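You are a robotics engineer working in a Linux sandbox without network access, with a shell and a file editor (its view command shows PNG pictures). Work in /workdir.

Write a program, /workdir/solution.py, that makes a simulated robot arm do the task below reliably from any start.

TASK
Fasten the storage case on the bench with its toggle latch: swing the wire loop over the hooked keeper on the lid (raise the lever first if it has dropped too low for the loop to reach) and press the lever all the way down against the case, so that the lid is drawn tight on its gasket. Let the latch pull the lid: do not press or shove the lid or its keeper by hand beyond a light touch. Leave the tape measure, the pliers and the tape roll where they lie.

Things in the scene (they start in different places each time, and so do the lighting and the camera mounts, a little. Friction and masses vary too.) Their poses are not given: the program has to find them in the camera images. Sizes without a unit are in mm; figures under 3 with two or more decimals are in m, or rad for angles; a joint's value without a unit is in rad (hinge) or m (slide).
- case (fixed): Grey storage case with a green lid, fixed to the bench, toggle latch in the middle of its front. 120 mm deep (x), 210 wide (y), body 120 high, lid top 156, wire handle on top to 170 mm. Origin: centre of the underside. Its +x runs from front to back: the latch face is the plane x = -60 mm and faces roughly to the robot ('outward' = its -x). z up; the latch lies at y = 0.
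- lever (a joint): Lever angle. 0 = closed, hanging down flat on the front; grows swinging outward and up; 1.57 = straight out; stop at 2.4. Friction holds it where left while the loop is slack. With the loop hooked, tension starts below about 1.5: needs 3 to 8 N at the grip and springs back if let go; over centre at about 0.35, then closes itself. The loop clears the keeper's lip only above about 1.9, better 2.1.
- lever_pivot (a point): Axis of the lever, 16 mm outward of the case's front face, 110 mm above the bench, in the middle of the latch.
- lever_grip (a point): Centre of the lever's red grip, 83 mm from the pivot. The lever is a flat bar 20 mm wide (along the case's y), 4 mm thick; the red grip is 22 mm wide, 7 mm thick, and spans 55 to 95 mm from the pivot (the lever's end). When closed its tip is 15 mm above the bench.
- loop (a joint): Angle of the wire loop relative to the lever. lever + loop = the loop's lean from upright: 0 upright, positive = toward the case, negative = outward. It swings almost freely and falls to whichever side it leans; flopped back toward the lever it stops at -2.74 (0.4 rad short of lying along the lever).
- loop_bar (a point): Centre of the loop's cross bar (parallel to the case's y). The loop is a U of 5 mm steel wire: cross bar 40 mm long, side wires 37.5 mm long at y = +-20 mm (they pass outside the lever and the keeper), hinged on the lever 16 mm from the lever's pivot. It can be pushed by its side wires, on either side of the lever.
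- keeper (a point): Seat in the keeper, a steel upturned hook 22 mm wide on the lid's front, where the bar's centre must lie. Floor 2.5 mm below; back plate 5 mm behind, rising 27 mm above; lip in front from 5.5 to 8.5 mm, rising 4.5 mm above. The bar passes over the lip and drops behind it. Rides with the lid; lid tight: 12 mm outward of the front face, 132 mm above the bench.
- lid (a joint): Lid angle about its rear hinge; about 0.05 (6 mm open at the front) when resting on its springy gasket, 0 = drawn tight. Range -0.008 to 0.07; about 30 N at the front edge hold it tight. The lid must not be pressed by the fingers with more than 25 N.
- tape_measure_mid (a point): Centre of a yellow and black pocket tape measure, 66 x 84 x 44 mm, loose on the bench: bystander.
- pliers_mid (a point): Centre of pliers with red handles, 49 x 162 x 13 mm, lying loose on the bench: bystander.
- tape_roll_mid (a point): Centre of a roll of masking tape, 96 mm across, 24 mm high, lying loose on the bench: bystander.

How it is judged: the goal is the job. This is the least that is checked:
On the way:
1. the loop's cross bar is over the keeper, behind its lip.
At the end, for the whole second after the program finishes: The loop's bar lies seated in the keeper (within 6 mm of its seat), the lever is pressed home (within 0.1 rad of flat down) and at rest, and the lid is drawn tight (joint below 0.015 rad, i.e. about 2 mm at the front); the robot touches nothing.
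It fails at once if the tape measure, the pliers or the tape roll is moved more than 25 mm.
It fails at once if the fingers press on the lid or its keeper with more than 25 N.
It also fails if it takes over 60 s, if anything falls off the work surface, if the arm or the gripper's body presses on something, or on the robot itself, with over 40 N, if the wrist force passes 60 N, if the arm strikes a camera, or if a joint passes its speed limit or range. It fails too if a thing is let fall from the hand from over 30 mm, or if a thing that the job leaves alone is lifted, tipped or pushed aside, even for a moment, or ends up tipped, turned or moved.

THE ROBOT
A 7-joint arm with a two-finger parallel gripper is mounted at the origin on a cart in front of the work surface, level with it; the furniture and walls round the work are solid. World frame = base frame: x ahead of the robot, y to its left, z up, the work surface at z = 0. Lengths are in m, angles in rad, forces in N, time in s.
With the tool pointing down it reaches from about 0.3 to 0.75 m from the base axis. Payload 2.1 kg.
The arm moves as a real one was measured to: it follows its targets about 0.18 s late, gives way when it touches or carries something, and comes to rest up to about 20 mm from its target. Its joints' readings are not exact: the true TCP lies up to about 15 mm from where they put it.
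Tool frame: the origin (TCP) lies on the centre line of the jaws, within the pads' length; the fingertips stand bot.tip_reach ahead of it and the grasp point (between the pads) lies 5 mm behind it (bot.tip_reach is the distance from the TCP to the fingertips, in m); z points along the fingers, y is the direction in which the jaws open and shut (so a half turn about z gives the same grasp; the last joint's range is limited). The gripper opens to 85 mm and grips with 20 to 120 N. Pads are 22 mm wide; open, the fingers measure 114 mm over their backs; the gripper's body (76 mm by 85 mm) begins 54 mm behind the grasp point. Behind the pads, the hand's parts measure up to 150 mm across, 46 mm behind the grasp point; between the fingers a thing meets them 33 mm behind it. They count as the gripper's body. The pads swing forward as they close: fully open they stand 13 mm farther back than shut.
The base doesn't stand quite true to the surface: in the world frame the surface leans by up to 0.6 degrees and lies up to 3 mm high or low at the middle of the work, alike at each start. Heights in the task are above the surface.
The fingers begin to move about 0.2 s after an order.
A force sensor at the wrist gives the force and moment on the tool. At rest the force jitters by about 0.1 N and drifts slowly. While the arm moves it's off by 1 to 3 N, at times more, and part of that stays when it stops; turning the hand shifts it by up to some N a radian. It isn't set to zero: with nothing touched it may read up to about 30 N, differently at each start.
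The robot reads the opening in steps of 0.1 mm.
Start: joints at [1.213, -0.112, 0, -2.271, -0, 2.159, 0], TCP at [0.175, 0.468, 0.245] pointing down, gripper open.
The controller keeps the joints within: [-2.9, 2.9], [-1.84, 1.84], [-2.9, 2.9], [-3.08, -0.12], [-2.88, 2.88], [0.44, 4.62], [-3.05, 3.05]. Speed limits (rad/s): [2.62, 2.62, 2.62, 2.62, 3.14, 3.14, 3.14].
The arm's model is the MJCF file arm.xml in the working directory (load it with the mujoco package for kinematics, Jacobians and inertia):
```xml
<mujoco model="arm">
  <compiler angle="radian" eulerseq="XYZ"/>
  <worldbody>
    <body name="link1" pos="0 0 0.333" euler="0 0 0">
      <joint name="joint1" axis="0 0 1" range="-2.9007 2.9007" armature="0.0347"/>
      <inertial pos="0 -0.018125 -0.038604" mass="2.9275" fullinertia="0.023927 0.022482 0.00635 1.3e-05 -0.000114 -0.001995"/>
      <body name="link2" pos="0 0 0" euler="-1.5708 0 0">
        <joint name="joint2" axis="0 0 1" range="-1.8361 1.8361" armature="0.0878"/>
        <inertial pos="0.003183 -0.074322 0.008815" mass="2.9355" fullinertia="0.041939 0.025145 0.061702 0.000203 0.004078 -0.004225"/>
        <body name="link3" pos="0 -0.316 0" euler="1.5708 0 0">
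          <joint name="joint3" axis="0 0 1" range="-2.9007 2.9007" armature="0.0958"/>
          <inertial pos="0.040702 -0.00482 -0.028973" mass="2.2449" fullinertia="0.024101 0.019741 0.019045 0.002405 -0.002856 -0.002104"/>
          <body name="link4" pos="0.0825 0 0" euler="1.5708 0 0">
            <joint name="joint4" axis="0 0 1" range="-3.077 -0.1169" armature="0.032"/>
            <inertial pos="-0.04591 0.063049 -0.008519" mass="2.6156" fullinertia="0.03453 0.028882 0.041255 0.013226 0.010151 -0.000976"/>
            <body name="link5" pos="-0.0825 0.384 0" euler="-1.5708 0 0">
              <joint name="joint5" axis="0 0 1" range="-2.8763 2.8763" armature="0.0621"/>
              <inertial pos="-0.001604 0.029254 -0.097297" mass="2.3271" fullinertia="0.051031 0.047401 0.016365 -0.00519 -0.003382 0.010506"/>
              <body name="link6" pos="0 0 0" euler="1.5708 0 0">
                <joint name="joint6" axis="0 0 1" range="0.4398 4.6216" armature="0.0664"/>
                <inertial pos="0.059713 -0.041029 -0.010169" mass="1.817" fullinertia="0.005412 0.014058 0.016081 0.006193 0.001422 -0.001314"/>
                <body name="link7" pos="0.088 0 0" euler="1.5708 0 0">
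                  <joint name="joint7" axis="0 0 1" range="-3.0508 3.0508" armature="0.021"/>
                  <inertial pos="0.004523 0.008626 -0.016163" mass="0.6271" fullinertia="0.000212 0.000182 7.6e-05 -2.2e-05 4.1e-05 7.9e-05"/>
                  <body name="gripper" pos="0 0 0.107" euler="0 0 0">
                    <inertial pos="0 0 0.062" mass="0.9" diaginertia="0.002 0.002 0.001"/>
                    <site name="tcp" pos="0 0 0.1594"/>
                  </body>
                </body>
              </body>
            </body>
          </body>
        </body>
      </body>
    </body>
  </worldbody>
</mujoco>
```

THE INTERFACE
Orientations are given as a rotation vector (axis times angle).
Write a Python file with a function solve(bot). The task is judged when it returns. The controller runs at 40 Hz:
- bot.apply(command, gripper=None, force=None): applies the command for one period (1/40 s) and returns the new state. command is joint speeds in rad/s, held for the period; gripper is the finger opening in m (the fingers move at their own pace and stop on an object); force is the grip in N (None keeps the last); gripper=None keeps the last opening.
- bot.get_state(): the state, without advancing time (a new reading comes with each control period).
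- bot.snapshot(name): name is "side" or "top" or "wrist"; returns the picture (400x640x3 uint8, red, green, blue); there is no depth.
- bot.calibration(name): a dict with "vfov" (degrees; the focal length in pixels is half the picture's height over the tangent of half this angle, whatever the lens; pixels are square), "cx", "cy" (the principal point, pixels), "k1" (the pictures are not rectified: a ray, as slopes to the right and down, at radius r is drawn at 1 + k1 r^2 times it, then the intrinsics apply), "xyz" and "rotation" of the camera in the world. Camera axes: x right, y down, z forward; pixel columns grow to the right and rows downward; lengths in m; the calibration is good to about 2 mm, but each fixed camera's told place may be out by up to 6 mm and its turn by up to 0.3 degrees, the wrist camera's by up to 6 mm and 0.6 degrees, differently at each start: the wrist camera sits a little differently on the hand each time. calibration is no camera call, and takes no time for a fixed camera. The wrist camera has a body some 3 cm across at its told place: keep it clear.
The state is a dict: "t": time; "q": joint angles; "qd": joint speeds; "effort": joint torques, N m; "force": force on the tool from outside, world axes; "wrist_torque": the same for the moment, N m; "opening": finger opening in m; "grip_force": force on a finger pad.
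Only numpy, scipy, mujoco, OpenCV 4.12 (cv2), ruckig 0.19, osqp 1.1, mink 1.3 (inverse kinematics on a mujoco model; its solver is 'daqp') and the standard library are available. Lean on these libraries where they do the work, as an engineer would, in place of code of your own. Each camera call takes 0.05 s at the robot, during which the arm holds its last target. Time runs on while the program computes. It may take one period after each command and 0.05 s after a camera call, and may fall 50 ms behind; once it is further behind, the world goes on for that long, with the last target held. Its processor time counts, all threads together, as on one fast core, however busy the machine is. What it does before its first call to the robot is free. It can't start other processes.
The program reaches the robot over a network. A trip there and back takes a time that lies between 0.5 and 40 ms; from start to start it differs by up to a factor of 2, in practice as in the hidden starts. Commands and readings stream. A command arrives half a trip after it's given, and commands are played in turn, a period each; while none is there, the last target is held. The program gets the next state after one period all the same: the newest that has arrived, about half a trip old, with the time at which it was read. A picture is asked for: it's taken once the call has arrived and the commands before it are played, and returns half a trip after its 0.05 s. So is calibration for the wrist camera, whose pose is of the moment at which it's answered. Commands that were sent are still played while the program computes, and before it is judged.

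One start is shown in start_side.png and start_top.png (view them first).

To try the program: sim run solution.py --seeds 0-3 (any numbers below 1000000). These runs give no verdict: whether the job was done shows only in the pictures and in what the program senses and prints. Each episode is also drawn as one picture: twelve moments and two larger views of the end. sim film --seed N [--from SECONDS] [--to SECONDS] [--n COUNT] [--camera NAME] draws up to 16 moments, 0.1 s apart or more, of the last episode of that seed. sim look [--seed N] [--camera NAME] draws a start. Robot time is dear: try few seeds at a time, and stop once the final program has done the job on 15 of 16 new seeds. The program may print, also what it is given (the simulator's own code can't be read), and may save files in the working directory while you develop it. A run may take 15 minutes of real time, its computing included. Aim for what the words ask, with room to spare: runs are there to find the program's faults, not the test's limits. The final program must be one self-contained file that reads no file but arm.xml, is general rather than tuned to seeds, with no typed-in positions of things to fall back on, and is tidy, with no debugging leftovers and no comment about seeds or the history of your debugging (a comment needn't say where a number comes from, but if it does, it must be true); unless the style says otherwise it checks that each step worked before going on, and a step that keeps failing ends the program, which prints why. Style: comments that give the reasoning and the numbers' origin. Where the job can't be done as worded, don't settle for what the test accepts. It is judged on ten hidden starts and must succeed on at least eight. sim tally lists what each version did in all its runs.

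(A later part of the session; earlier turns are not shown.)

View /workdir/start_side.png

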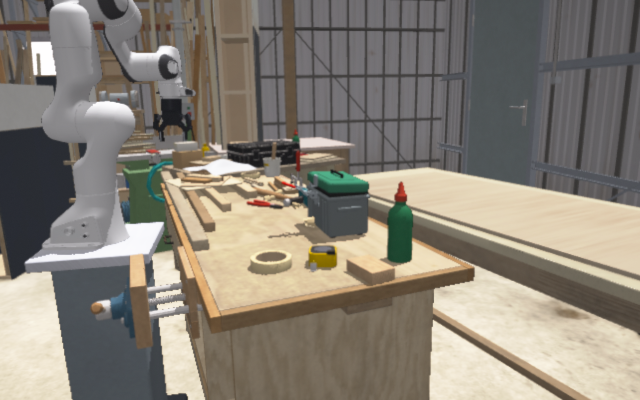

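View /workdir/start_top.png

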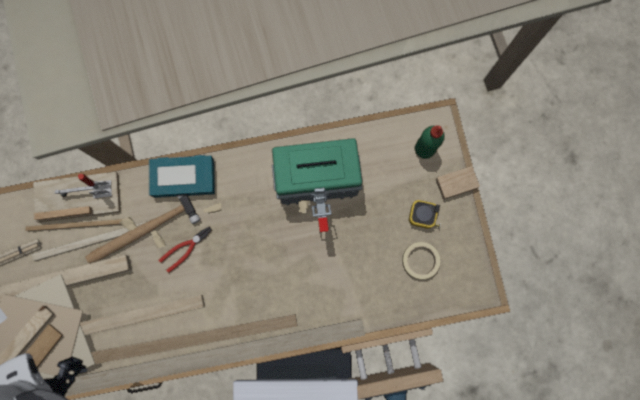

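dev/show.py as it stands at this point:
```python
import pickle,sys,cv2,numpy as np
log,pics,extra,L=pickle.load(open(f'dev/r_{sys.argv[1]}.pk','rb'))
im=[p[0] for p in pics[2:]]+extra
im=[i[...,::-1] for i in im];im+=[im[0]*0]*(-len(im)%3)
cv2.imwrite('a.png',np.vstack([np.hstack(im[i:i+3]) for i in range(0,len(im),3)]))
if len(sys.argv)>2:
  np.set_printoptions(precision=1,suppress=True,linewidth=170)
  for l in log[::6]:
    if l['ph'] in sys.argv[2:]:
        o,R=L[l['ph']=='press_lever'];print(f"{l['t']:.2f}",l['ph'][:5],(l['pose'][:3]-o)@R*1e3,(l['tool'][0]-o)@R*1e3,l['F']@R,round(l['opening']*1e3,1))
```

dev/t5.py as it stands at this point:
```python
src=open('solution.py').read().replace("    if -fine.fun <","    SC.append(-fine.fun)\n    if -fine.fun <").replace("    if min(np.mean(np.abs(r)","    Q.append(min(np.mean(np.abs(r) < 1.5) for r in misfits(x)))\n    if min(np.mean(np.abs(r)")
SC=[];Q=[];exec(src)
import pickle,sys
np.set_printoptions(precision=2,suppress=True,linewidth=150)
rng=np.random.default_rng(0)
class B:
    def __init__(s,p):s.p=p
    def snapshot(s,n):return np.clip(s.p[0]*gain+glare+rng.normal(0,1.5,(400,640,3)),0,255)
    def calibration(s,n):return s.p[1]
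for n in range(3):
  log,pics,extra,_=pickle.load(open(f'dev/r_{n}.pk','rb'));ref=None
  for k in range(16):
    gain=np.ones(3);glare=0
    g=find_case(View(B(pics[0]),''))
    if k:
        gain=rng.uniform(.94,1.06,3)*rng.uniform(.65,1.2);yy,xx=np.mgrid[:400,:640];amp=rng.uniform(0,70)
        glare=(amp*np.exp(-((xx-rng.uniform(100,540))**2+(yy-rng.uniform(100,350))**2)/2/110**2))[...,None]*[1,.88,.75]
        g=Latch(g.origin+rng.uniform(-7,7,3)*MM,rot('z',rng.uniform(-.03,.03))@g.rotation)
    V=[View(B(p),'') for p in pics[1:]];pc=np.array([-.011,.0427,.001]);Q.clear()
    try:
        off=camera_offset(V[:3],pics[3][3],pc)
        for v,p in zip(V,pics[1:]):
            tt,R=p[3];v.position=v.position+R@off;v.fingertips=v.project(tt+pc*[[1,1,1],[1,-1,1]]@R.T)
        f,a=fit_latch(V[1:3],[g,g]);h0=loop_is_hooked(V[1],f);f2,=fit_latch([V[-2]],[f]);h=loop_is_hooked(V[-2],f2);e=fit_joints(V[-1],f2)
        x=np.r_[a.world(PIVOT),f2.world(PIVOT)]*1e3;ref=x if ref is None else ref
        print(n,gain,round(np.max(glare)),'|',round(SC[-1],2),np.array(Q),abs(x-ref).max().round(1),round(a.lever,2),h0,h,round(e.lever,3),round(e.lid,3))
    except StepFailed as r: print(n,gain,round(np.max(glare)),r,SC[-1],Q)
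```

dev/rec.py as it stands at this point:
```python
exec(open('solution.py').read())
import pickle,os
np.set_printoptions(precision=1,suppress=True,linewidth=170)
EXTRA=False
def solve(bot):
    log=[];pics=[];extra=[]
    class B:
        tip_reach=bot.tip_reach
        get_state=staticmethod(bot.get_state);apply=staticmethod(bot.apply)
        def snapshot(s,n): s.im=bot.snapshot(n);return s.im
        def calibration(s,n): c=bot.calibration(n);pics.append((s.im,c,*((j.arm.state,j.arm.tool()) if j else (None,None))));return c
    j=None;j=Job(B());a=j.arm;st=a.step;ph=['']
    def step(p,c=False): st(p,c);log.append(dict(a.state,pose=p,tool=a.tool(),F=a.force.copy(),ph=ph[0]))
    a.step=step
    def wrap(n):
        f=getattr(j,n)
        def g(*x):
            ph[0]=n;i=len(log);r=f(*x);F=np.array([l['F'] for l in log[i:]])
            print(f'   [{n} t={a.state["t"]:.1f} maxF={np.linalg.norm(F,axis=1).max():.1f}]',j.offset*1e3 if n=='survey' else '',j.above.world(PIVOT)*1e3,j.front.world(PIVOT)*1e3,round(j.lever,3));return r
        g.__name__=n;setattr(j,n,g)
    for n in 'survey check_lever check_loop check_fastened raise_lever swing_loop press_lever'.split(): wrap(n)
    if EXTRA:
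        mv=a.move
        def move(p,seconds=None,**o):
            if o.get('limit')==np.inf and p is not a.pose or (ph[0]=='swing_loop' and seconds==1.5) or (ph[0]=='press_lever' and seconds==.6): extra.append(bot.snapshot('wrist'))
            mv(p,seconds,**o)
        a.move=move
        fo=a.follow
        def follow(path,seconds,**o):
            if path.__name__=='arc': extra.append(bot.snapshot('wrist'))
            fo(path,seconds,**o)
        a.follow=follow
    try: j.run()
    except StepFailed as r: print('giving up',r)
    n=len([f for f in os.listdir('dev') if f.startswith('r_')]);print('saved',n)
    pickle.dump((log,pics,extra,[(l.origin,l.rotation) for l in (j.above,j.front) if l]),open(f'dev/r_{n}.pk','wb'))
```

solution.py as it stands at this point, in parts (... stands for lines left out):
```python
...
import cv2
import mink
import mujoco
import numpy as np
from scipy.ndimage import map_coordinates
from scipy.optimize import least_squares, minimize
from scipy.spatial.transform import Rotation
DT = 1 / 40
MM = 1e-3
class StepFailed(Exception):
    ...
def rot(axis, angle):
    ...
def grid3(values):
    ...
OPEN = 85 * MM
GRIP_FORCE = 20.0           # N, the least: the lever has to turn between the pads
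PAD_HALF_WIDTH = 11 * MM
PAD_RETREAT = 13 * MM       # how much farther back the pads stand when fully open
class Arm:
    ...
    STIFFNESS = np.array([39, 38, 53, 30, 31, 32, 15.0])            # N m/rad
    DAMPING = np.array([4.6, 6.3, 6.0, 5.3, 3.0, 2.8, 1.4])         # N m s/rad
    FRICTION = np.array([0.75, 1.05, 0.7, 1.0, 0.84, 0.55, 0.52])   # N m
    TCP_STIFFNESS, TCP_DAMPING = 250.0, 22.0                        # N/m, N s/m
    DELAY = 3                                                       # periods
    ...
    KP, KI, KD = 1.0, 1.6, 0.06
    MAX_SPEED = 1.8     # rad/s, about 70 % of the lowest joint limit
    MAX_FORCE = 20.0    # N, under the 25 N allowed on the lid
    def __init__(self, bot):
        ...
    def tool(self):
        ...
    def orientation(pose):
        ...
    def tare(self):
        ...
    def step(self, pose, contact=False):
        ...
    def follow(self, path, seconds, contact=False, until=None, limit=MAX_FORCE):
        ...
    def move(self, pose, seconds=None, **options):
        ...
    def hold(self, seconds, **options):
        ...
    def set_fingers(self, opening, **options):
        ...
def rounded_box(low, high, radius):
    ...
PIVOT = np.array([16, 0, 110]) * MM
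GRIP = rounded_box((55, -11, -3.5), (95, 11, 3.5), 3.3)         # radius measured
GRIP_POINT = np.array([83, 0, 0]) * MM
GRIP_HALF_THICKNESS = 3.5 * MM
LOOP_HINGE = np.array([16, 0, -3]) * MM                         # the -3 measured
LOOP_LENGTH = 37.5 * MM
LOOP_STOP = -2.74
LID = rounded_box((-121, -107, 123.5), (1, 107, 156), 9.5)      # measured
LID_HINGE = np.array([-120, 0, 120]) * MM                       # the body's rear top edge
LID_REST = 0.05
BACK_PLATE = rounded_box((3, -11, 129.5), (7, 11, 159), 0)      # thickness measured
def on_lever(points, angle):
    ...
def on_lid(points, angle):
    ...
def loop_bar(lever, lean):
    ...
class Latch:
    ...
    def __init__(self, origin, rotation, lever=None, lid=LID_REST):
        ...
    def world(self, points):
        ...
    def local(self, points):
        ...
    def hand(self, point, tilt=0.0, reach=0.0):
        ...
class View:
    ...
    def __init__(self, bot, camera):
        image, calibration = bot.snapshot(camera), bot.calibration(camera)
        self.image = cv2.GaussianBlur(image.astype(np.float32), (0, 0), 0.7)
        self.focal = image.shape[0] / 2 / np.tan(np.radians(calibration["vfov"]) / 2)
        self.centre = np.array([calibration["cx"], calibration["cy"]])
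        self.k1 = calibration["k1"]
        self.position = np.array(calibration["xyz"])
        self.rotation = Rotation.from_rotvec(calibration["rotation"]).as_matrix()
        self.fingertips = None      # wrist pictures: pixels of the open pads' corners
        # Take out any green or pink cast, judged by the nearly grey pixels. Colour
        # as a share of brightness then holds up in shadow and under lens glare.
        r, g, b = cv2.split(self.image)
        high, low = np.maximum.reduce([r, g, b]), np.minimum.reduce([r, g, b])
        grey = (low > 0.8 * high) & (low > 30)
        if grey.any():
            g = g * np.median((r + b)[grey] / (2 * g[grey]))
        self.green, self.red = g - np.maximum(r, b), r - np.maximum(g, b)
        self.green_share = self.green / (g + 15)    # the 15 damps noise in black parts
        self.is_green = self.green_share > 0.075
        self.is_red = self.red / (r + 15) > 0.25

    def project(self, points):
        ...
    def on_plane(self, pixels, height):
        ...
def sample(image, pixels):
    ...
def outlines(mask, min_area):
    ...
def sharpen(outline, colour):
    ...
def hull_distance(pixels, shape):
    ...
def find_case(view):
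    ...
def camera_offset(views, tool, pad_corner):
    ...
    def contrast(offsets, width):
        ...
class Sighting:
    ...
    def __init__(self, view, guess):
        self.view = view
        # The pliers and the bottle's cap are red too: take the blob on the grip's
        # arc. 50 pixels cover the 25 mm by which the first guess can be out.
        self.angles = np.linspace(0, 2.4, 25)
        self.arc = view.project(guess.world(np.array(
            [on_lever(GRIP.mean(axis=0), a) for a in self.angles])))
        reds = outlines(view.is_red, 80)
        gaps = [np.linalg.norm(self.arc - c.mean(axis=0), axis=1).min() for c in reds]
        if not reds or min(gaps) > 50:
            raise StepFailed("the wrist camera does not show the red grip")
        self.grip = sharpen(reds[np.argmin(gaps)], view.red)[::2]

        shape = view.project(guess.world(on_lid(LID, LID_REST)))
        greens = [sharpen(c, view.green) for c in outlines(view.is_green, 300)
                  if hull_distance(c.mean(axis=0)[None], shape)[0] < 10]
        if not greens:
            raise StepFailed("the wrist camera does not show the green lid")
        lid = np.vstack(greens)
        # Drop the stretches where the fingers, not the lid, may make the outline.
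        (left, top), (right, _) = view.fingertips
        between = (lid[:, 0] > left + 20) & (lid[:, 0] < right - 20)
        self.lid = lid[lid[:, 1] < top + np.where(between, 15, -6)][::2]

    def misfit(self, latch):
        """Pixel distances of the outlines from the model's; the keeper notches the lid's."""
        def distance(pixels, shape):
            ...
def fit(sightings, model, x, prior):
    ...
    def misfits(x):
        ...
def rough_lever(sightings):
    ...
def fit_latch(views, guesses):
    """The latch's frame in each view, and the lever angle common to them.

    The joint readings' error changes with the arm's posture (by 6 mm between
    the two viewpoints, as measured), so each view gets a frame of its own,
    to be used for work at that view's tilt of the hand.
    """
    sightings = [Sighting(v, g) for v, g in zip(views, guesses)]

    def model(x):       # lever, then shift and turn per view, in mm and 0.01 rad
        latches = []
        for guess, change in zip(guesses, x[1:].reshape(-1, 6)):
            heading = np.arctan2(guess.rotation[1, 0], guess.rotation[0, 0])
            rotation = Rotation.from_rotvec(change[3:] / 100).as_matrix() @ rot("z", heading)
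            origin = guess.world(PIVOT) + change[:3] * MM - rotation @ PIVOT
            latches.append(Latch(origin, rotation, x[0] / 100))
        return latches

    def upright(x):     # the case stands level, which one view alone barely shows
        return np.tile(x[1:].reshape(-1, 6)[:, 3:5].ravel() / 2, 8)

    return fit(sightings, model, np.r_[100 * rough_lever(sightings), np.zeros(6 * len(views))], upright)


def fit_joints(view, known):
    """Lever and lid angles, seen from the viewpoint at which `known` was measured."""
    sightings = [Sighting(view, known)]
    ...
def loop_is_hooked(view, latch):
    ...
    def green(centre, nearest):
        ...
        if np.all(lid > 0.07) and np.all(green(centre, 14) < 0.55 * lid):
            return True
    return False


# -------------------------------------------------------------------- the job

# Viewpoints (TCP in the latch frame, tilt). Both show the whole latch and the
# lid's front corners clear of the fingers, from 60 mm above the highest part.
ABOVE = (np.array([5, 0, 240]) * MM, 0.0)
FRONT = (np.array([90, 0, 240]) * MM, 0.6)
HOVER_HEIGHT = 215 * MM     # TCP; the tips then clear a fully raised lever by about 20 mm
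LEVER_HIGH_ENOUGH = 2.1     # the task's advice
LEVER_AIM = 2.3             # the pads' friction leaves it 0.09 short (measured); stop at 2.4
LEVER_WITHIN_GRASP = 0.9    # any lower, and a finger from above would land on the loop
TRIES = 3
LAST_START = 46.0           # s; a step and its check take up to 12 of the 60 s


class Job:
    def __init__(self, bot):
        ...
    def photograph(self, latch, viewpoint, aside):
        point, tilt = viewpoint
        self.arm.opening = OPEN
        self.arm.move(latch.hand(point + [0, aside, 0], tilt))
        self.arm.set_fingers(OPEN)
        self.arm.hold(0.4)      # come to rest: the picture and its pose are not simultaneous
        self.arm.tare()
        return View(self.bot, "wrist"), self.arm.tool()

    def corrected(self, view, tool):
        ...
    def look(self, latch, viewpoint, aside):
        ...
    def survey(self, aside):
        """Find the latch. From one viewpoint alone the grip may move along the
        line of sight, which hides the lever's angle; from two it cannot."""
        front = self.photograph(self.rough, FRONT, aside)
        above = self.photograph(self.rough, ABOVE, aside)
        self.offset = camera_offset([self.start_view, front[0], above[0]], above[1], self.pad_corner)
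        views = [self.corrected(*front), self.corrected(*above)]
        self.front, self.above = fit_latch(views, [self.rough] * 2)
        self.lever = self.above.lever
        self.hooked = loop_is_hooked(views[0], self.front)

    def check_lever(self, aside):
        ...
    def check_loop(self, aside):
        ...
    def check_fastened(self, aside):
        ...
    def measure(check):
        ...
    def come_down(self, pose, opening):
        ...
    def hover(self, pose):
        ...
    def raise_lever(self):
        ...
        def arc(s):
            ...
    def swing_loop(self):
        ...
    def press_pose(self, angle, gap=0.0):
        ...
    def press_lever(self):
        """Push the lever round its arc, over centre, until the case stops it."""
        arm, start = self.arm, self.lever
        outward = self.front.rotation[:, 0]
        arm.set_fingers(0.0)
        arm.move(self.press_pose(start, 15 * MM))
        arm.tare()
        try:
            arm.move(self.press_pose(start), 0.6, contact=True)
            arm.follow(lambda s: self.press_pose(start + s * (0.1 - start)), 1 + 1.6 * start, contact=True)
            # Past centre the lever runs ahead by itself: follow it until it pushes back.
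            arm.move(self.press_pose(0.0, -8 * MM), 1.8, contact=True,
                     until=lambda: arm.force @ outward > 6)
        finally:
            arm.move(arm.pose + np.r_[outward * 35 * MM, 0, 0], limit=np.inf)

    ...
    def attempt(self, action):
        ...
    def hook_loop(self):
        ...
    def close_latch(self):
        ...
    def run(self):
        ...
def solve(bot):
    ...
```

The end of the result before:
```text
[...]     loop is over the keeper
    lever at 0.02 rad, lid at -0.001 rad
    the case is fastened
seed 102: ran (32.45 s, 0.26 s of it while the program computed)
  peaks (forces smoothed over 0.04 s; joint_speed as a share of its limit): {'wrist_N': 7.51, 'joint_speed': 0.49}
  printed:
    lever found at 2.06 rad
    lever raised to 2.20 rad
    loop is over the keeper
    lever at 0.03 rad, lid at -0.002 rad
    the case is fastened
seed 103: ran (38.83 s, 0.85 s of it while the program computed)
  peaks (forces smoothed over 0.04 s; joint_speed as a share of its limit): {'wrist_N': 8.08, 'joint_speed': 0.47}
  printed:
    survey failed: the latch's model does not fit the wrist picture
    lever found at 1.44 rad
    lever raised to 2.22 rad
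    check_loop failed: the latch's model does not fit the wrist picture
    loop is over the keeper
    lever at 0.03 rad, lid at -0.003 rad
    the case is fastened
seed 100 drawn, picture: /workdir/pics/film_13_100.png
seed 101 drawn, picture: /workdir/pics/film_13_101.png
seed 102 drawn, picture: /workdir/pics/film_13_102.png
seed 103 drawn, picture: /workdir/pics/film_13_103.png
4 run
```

```bash
cd /workdir; sim film --seed 101 --from 3.9 --to 7.6 --n 4 --camera wrist;  sim film --seed 103 --from 3.9 --to 7.6 --n 4 --camera wrist; python -c "
import cv2,numpy as np,glob
a=[cv2.imread(glob.glob(f'pics/part_*_{s}.png')[0]) for s in (101,103)]+[cv2.imread(f'pics/film_13_{s}.png')[675:] for s in (101,103)]
w=max(i.shape[1] for i in a);cv2.imwrite('a.png',np.vstack([np.pad(i,((0,0),(0,w-i.shape[1]),(0,0))) for i in a]))"
```

View /workdir/a.png

```text
picture: /workdir/pics/part_1_101.png
picture: /workdir/pics/part_2_103.png
```

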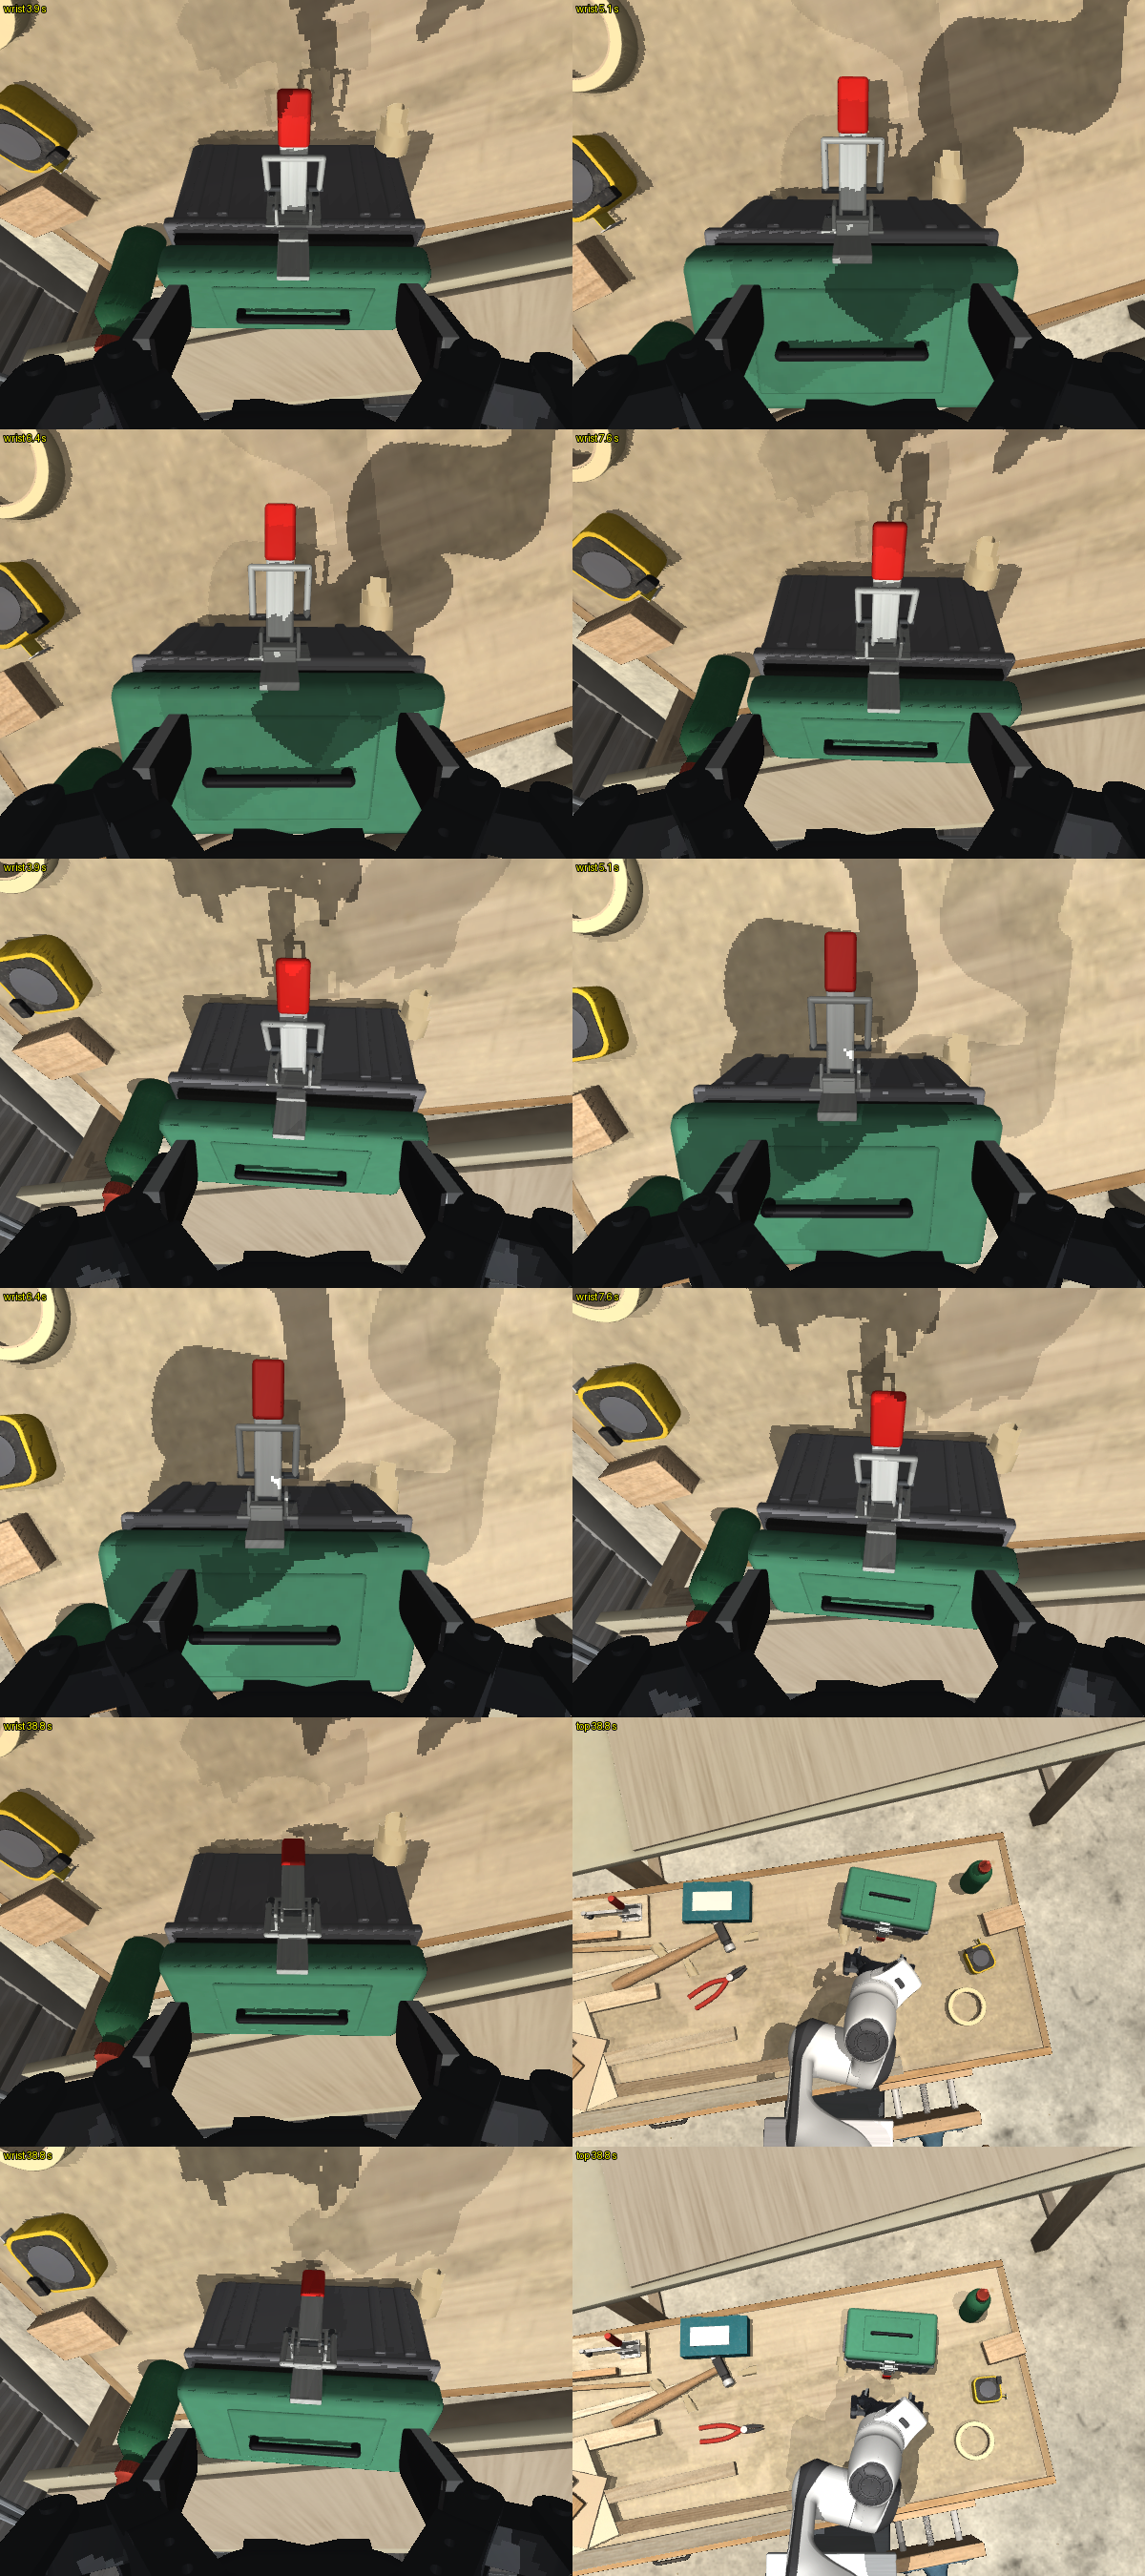

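```bash
cd /workdir; python - <<'E'
s=open('solution.py').read()
def rep(a,b):
    global s
    assert s.count(a)==1,a
    s=s.replace(a,b)
rep('''        shape = view.project(guess.world(on_lid(LID, LID_REST)))
        greens''','''        # The grip shows how far to the side the guess is out.
        nearest = self.arc[np.argmin(np.linalg.norm(self.arc - self.grip.mean(axis=0), axis=1))]
        shape = view.project(guess.world(on_lid(LID, LID_REST)))
        shape[:, 0] += self.grip[:, 0].mean() - nearest[0]
        greens''')
rep('''        greens = [sharpen(c, view.green) for c in outlines(view.is_green, 300)
                  if hull_distance(c.mean(axis=0)[None], shape)[0] < 10]
        if not greens:
            raise StepFailed("the wrist camera does not show the green lid")
        lid = np.vstack(greens)
''','''        greens = [sharpen(c, view.green) for c in outlines(view.is_green, 300)]
        lid = np.vstack([np.empty((0, 2))] + greens)
        # The green bottle can adjoin the lid in the picture: keep to the lid's width,
        # with 10 pixels to spare for the guess's error in distance.
        beside = np.maximum(shape[:, 0].min() - lid[:, 0], lid[:, 0] - shape[:, 0].max())
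        lid = lid[(beside < 10) & (hull_distance(lid, shape) < 35)]
''')
rep('''15, -6)][::2]
''','''15, -6)][::2]
        if len(self.lid) < 50:
            raise StepFailed("the wrist camera does not show the green lid")
''')
rep("    return fit(sightings, model, np.r_[100 * rough_lever(sightings), np.zeros(6 * len(views))], upright)","    start = np.r_[100 * rough_lever(sightings), np.zeros(6 * len(views))]\n    return fit(sightings, model, start, upright)")
rep("        self.offset = camera_offset([self.start_view, front[0], above[0]], above[1], self.pad_corner)","        self.offset = camera_offset([self.start_view, front[0], above[0]], above[1],\n                                    self.pad_corner)")
rep("(0.1 - start)), 1 + 1.6 * start, contact=True)","(0.1 - start)),\n                       1 + 1.6 * start, contact=True)")
rep("the pads' friction leaves it 0.09 short (measured); stop at 2.4","the pads' friction leaves it about 0.09 short; stop at 2.4")
open('solution.py','w').write(s)
r=open('dev/rec.py').read().replace("j.run()","j.survey(0.)").replace("dev/r_","dev/s_").replace("'r_'","'s_'").replace("{n}.pk","{int(j.rough.origin[0]*1e5)}.pk")
open('dev/srv.py','w').write(r)
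E
sim run dev/srv.py --seeds 60; sim run dev/srv.py --seeds 103; sim run dev/srv.py --seeds 47
cat > dev/t7.py <<'E'
exec(open('dev/t5.py').read().split('for n in range(3)')[0]);import glob
T=[]
for fn in sorted(glob.glob('dev/s_*.pk'))+['dev/r_0.pk','dev/r_1.pk']:
  log,pics,extra,_=pickle.load(open(fn,'rb'));ref=None;ws,tp=(0,1) if 's_' in fn else (1,0);out=[]
  for k in range(14):
    gain=np.ones(3);glare=0;g=find_case(View(B(pics[tp]),''))
    if k:
        gain=rng.uniform(.95,1.05,3)*rng.uniform(.7,1.2)
        g=Latch(g.origin+rng.uniform(-8,8,3)*MM*[1,1,.4],rot('z',rng.uniform(-.03,.03))@g.rotation)
    P=[pics[ws]]+pics[2:4];V=[View(B(p),'') for p in P];pc=np.array([-.011,.0427,.001]);Q.clear()
    try:
        off=camera_offset(V[:3],pics[3][3],pc)
        for v,p in zip(V[1:],P[1:]):
            tt,R=p[3];v.position=v.position+R@off;v.fingertips=v.project(tt+pc*[[1,1,1],[1,-1,1]]@R.T)
        f,a=fit_latch(V[1:3],[g,g]);f2,=fit_latch([V[1]],[f])
        x=np.r_[a.world(PIVOT),f.world(PIVOT),f2.world(PIVOT)]*1e3;ref=x if ref is None else ref
        out.append([*Q,abs(x-ref).max(),abs(x[3:6]-x[6:]).max(),a.lever])
        if k==0:
          row=[]
          for v,L in zip(V[1:],(f,a)):
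            s=Sighting(v,g);im=v.image[...,::-1].astype('u1').copy()
            for sh in (on_lever(GRIP,L.lever),on_lid(LID,.05),on_lid(BACK_PLATE,.05)): cv2.polylines(im,[cv2.convexHull(v.project(L.world(sh)).round().astype('i4'))],1,(255,0,255))
            for p in np.vstack([s.grip,s.lid]).round().astype(int): im[p[1],p[0]]=(0,255,255)
            row.append(cv2.resize(im[60:330,90:550],None,fx=2,fy=2))
          T.append(np.hstack(row))
    except StepFailed as r: print(fn,gain,r,Q)
  print(fn,np.min(out,0),np.max(out,0))
cv2.imwrite('a.png',np.vstack(T[:3]))
E
OMP_NUM_THREADS=1 python dev/t7.py
```

View /workdir/a.png

```text
seed 60: ran (7.53 s, 0.23 s of it while the program computed)
  peaks (forces smoothed over 0.04 s; joint_speed as a share of its limit): {'wrist_N': 0.9, 'joint_speed': 0.45}
  printed:
       [survey t=5.9 maxF=3.1] [ 2.5  4.6 -1.1] [ 599.6 -176.4  119.9] [ 601.5 -171.   122. ] 2.203
    saved 0
seed 60 drawn, picture: /workdir/pics/film_14_60.png
1 run
seed 103: ran (7.28 s, 0.23 s of it while the program computed)
  peaks (forces smoothed over 0.04 s; joint_speed as a share of its limit): {'wrist_N': 0.95, 'joint_speed': 0.46}
  printed:
       [survey t=5.7 maxF=3.3] [-4.5  3.8  0.4] [ 588.8 -145.7  120.4] [ 594.6 -139.8  120.2] 1.418
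    saved 1
seed 103 drawn, picture: /workdir/pics/film_15_103.png
1 run
seed 47: ran (7.4 s, 0.35 s of it while the program computed)
  peaks (forces smoothed over 0.04 s; joint_speed as a share of its limit): {'wrist_N': 0.95, 'joint_speed': 0.48}
  printed:
       [survey t=5.7 maxF=3.1] [ 0.2  0.1 -3.5] [ 616.8 -128.2  119.9] [ 616.8 -122.3  123.4] 2.086
    saved 2
seed 47 drawn, picture: /workdir/pics/film_16_47.png
1 run
dev/s_60113.pk [0.74 0.74 0.81] the latch's model does not fit the wrist picture [np.float64(0.5350877192982456)]
dev/s_60113.pk [0.6  0.63 0.   0.55 1.42] [0.82 0.83 0.77 1.21 1.44]
dev/s_61524.pk [0.8  0.83 0.   0.59 2.2 ] [0.88 0.84 1.05 1.26 2.2 ]
dev/s_63202.pk [0.83 0.84 0.   0.01 2.08] [0.86 0.85 0.48 0.24 2.09]
dev/r_0.pk [0.84 0.92 0.   0.08 2.25] [0.97 0.99 0.8  0.21 2.25]
dev/r_1.pk [0.7  0.75 0.   0.02 1.26] [0.95 0.95 1.14 0.14 1.27]
```

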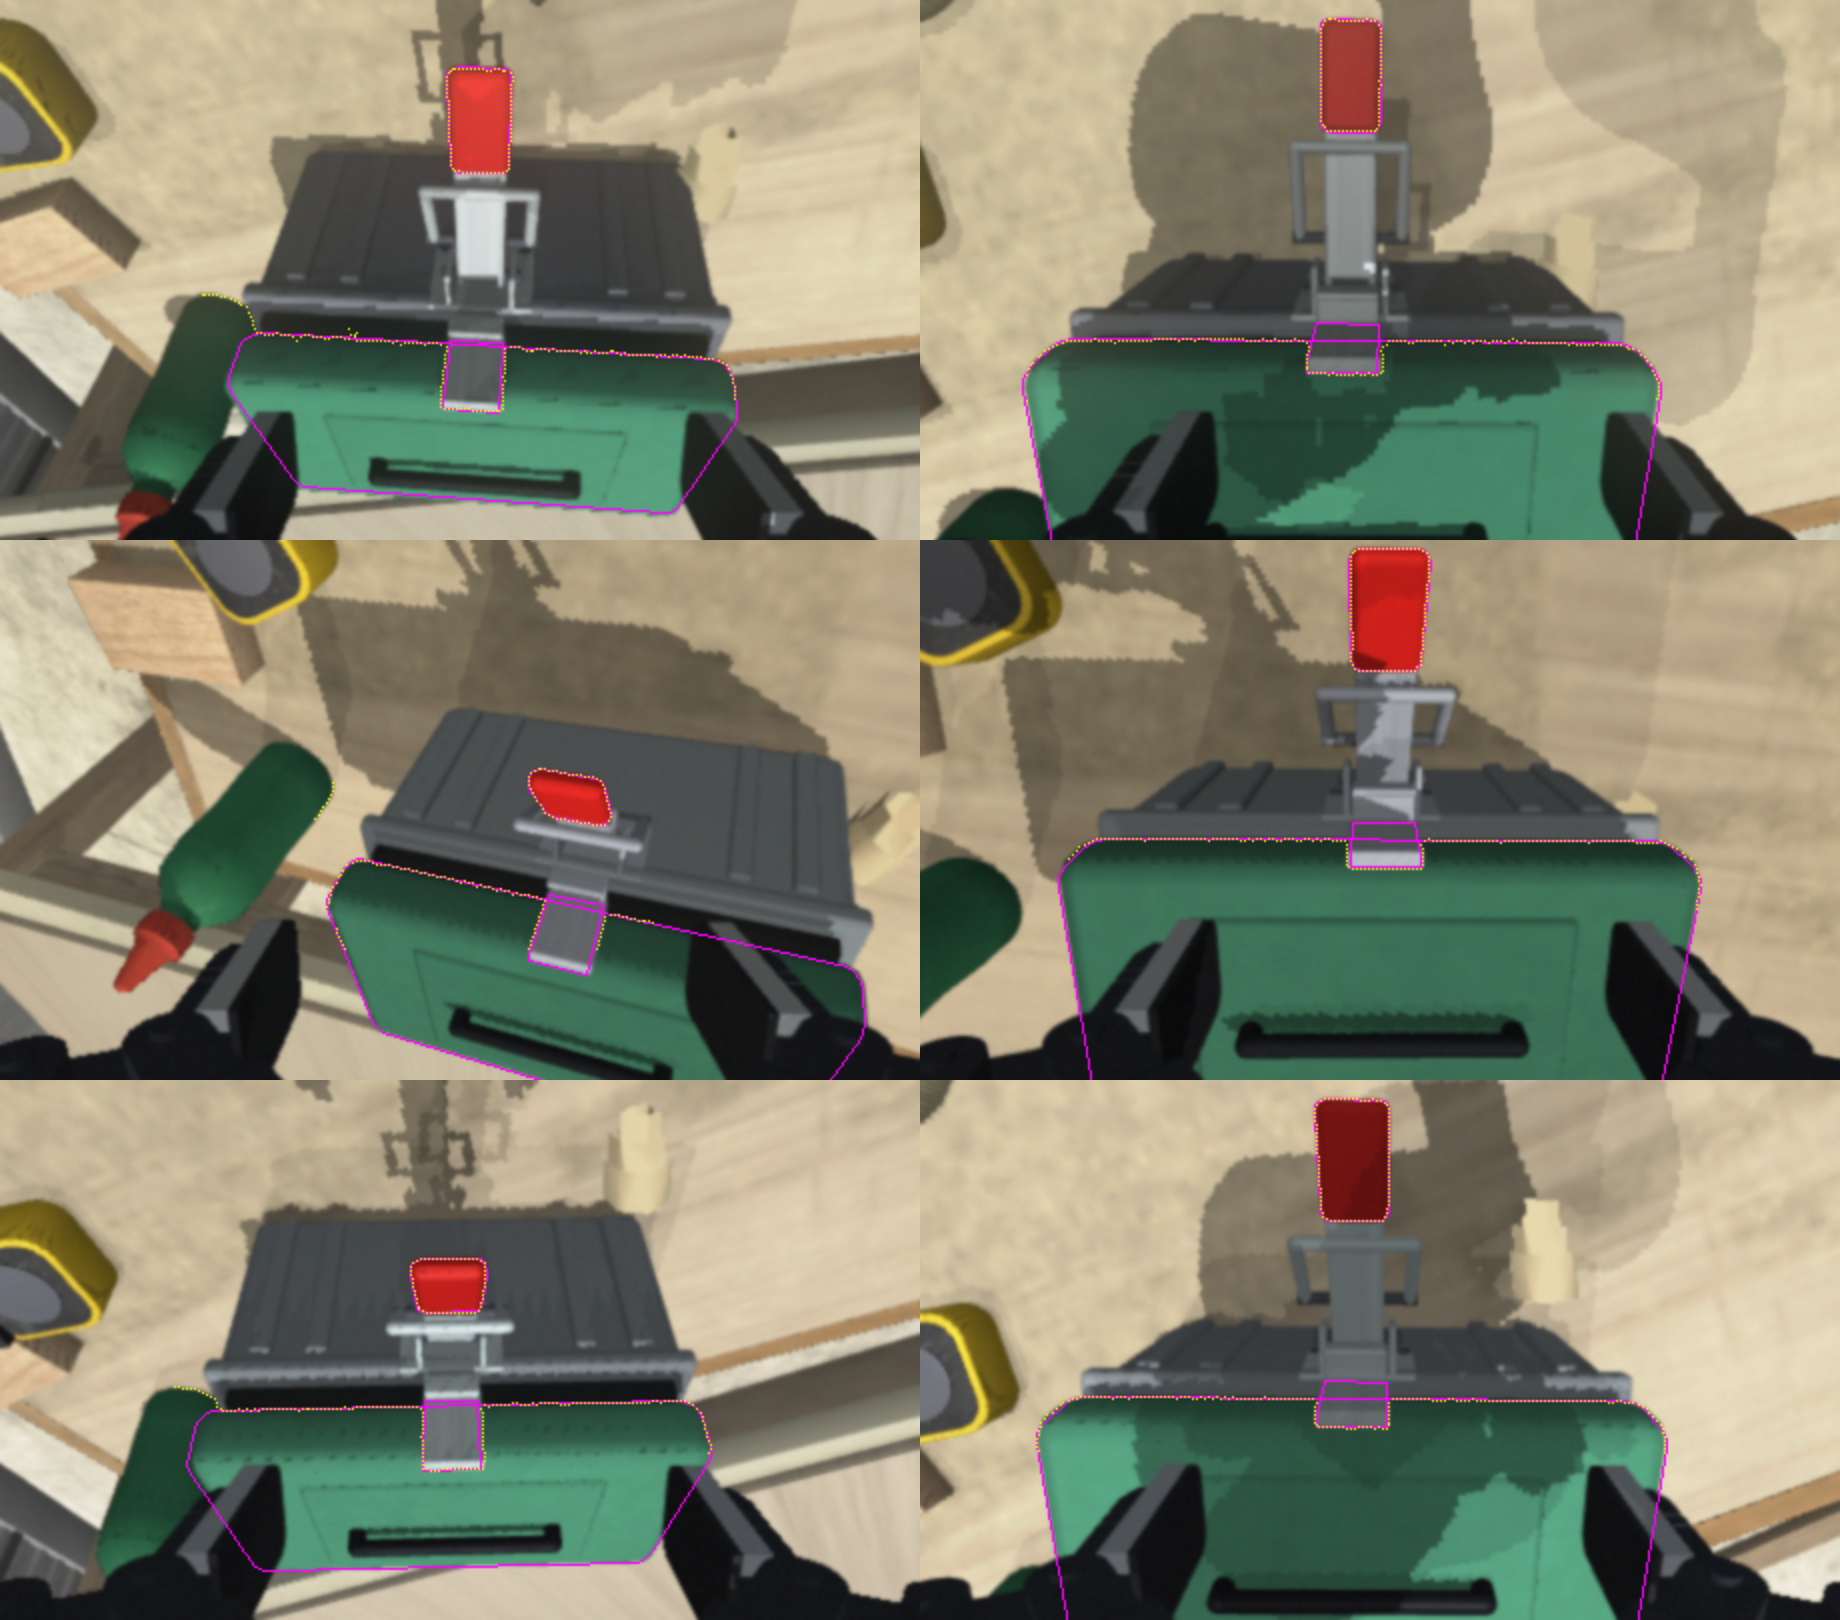

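```bash
cd /workdir; python - <<'E'
s=open('solution.py').read()
def rep(a,b):
    global s
    assert s.count(a)==1,a
    s=s.replace(a,b)
rep("(g + 15)    # the 15 damps","(g + 30)    # the 30 damps")
rep('''# Viewpoints (TCP in the latch frame, tilt). Both show the whole latch and the
# lid's front corners clear of the fingers, from 60 mm above the highest part.
ABOVE = (np.array([5, 0, 240]) * MM, 0.0)
FRONT = (np.array([90, 0, 240]) * MM, 0.6)
''','''# Viewpoints (point that the fingers aim at, tilt, the TCP's distance from it). Both
# show the latch clear of the fingers, with the TCP 60 mm above the raised lever.
ABOVE = (np.array([5, 0, 130]) * MM, 0.0, 110 * MM)
FRONT = (np.array([15, 0, 130]) * MM, 0.6, 133 * MM)
''')
rep("point, tilt = viewpoint","point, tilt, distance = viewpoint")
rep("point + [0, aside, 0], tilt))","point + [0, aside, 0], tilt, distance))")
open('solution.py','w').write(s)
r=open('dev/rec.py').read().replace("EXTRA=False","EXTRA=True");open('dev/rec.py','w').write(r)
E
OMP_NUM_THREADS=1 python dev/t7.py;  OMP_NUM_THREADS=1 python dev/t5.py | grep -vc "False True"; sim run dev/rec.py --seeds 60; python dev/show.py 3 press_lever | tail -22
```

View /workdir/a.png

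```text
dev/s_60113.pk [0.74 0.74 0.81] the latch's model does not fit the wrist picture [np.float64(0.2476489028213166)]
dev/s_60113.pk [1.13 1.15 1.22] the latch's model does not fit the wrist picture [np.float64(0.5374449339207048)]
dev/s_60113.pk [0.73 0.75 0.   0.36 1.42] [0.83 0.86 0.65 1.01 1.43]
dev/s_61524.pk [0.78 0.82 0.   0.7  2.2 ] [0.92 0.84 0.95 1.43 2.2 ]
dev/s_63202.pk [0.82 0.83 0.   0.01 2.08] [0.87 0.85 0.62 0.32 2.09]
dev/r_0.pk [1.   1.08 1.1 ] the latch's model does not fit the wrist picture [np.float64(0.33910891089108913)]
dev/r_0.pk [0.8  0.93 0.   0.08 2.25] [0.99 0.99 0.76 0.25 2.26]
dev/r_1.pk [0.72 0.73 0.76] the latch's model does not fit the wrist picture [np.float64(0.31155778894472363)]
dev/r_1.pk [0.73 0.71 0.75] the latch's model does not fit the wrist picture [np.float64(0.5159010600706714)]
dev/r_1.pk [0.7  0.71 0.75] the latch's model does not fit the wrist picture [np.float64(0.30319148936170215)]
dev/r_1.pk [0.92 1.   0.99] the latch's model does not fit the wrist picture [np.float64(0.31722054380664655)]
dev/r_1.pk [0.89 0.89 0.   0.01 1.26] [0.93 0.93 0.89 0.15 1.27]
2
seed 60: ran (25.89 s, 0.28 s of it while the program computed)
  peaks (forces smoothed over 0.04 s; joint_speed as a share of its limit): {'wrist_N': 9.42, 'joint_speed': 0.47}
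  printed:
       [survey t=5.8 maxF=3.0] [ 2.5  4.6 -0.9] [ 599.6 -176.5  120. ] [ 600.7 -170.2  122.2] 2.206
    lever found at 2.21 rad
       [swing_loop t=11.7 maxF=2.0]  [ 599.6 -176.5  120. ] [ 600.7 -170.2  122.2] 2.206
       [check_loop t=13.4 maxF=1.6]  [ 599.6 -176.5  120. ] [ 602.  -170.9  121.4] 2.197
    loop is over the keeper
       [press_lever t=22.6 maxF=9.3]  [ 599.6 -176.5  120. ] [ 602.  -170.9  121.4] 2.197
       [check_fastened t=24.4 maxF=2.5]  [ 599.6 -176.5  120. ] [ 602.  -170.9  121.4] 0.031
    lever at 0.03 rad, lid at -0.001 rad
    the case is fastened
    saved 3
seed 60 drawn, picture: /workdir/pics/film_17_60.png
1 run
19.35 press [61.4 -4.6 47.1] [63.8 -4.  47.6] [-0.4 -1.   1. ] 0.0
19.50 press [56.5 -4.7 44.4] [58.4 -4.  44.3] [ 0.4 -0.4 -0.2] 0.0
19.65 press [52.2 -4.7 42.5] [53.6 -4.2 41.9] [-0.4 -1.   0.1] 0.0
19.80 press [48.8 -4.8 41.2] [49.9 -4.1 40.4] [-0.2 -0.4 -0.1] 0.0
19.95 press [46.2 -4.8 40.3] [47.  -4.1 39.3] [ 0.1 -0.5  0.1] 0.0
20.10 press [44.5 -4.8 39.7] [44.9 -4.  38.7] [-0.1 -0.3  0.2] 0.0
20.25 press [43.5 -4.8 39.4] [43.8 -3.9 38.4] [-0.2 -0.3  0.1] 0.0
20.40 press [43.1 -4.8 39.3] [43.5 -3.8 38.3] [ 0. -0. -0.] 0.0
20.55 press [43.  -4.8 39.3] [43.4 -3.8 38.5] [ 0.  -0.3  0.1] 0.0
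20.70 press [43.  -4.8 39.3] [43.5 -3.8 38.4] [-0.  -0.2  0. ] 0.0
20.85 press [42.6 -4.8 39.2] [43.4 -3.9 38.5] [-0.  -0.2  0.1] 0.0
21.00 press [41.6 -4.8 39.1] [42.8 -4.2 38.5] [ 0.  -0.5  0.3] 0.0
21.15 press [40.1 -4.8 39. ] [40.8 -3.9 38.1] [ 0.1 -0.1  0. ] 0.0
21.30 press [38.1 -4.8 38.7] [38.7 -4.  37.5] [ 0.2 -0.5  0.2] 0.0
21.45 press [35.7 -4.8 38.5] [36.8 -4.2 37.1] [ 1.2 -0.5  0.8] -0.0
21.60 press [33.3 -4.8 38.2] [36.7 -4.1 37.1] [ 3.9 -1.5  2. ] -0.0
21.75 press [31.2 -4.8 38. ] [36.4 -4.2 37.1] [ 5.5 -1.7  3. ] -0.0
21.97 press [31.2 -4.8 37.9] [36.3 -4.3 37. ] [ 8.  -2.2  4.3] -0.0
22.12 press [37.9 -4.8 37.9] [36.8 -4.3 37.3] [ 3.5 -0.2  0.4] -0.0
22.27 press [50.2 -4.8 37.9] [39.7 -4.7 38.4] [-0.8 -0.3  0.1] -0.0
22.42 press [61.3 -4.8 37.9] [54.3 -4.7 34.9] [-0.7 -1.  -0.1] -0.0
22.57 press [65.4 -4.8 37.9] [64.5 -3.6 35.3] [ 0.6 -0.3  0.6] -0.0
```

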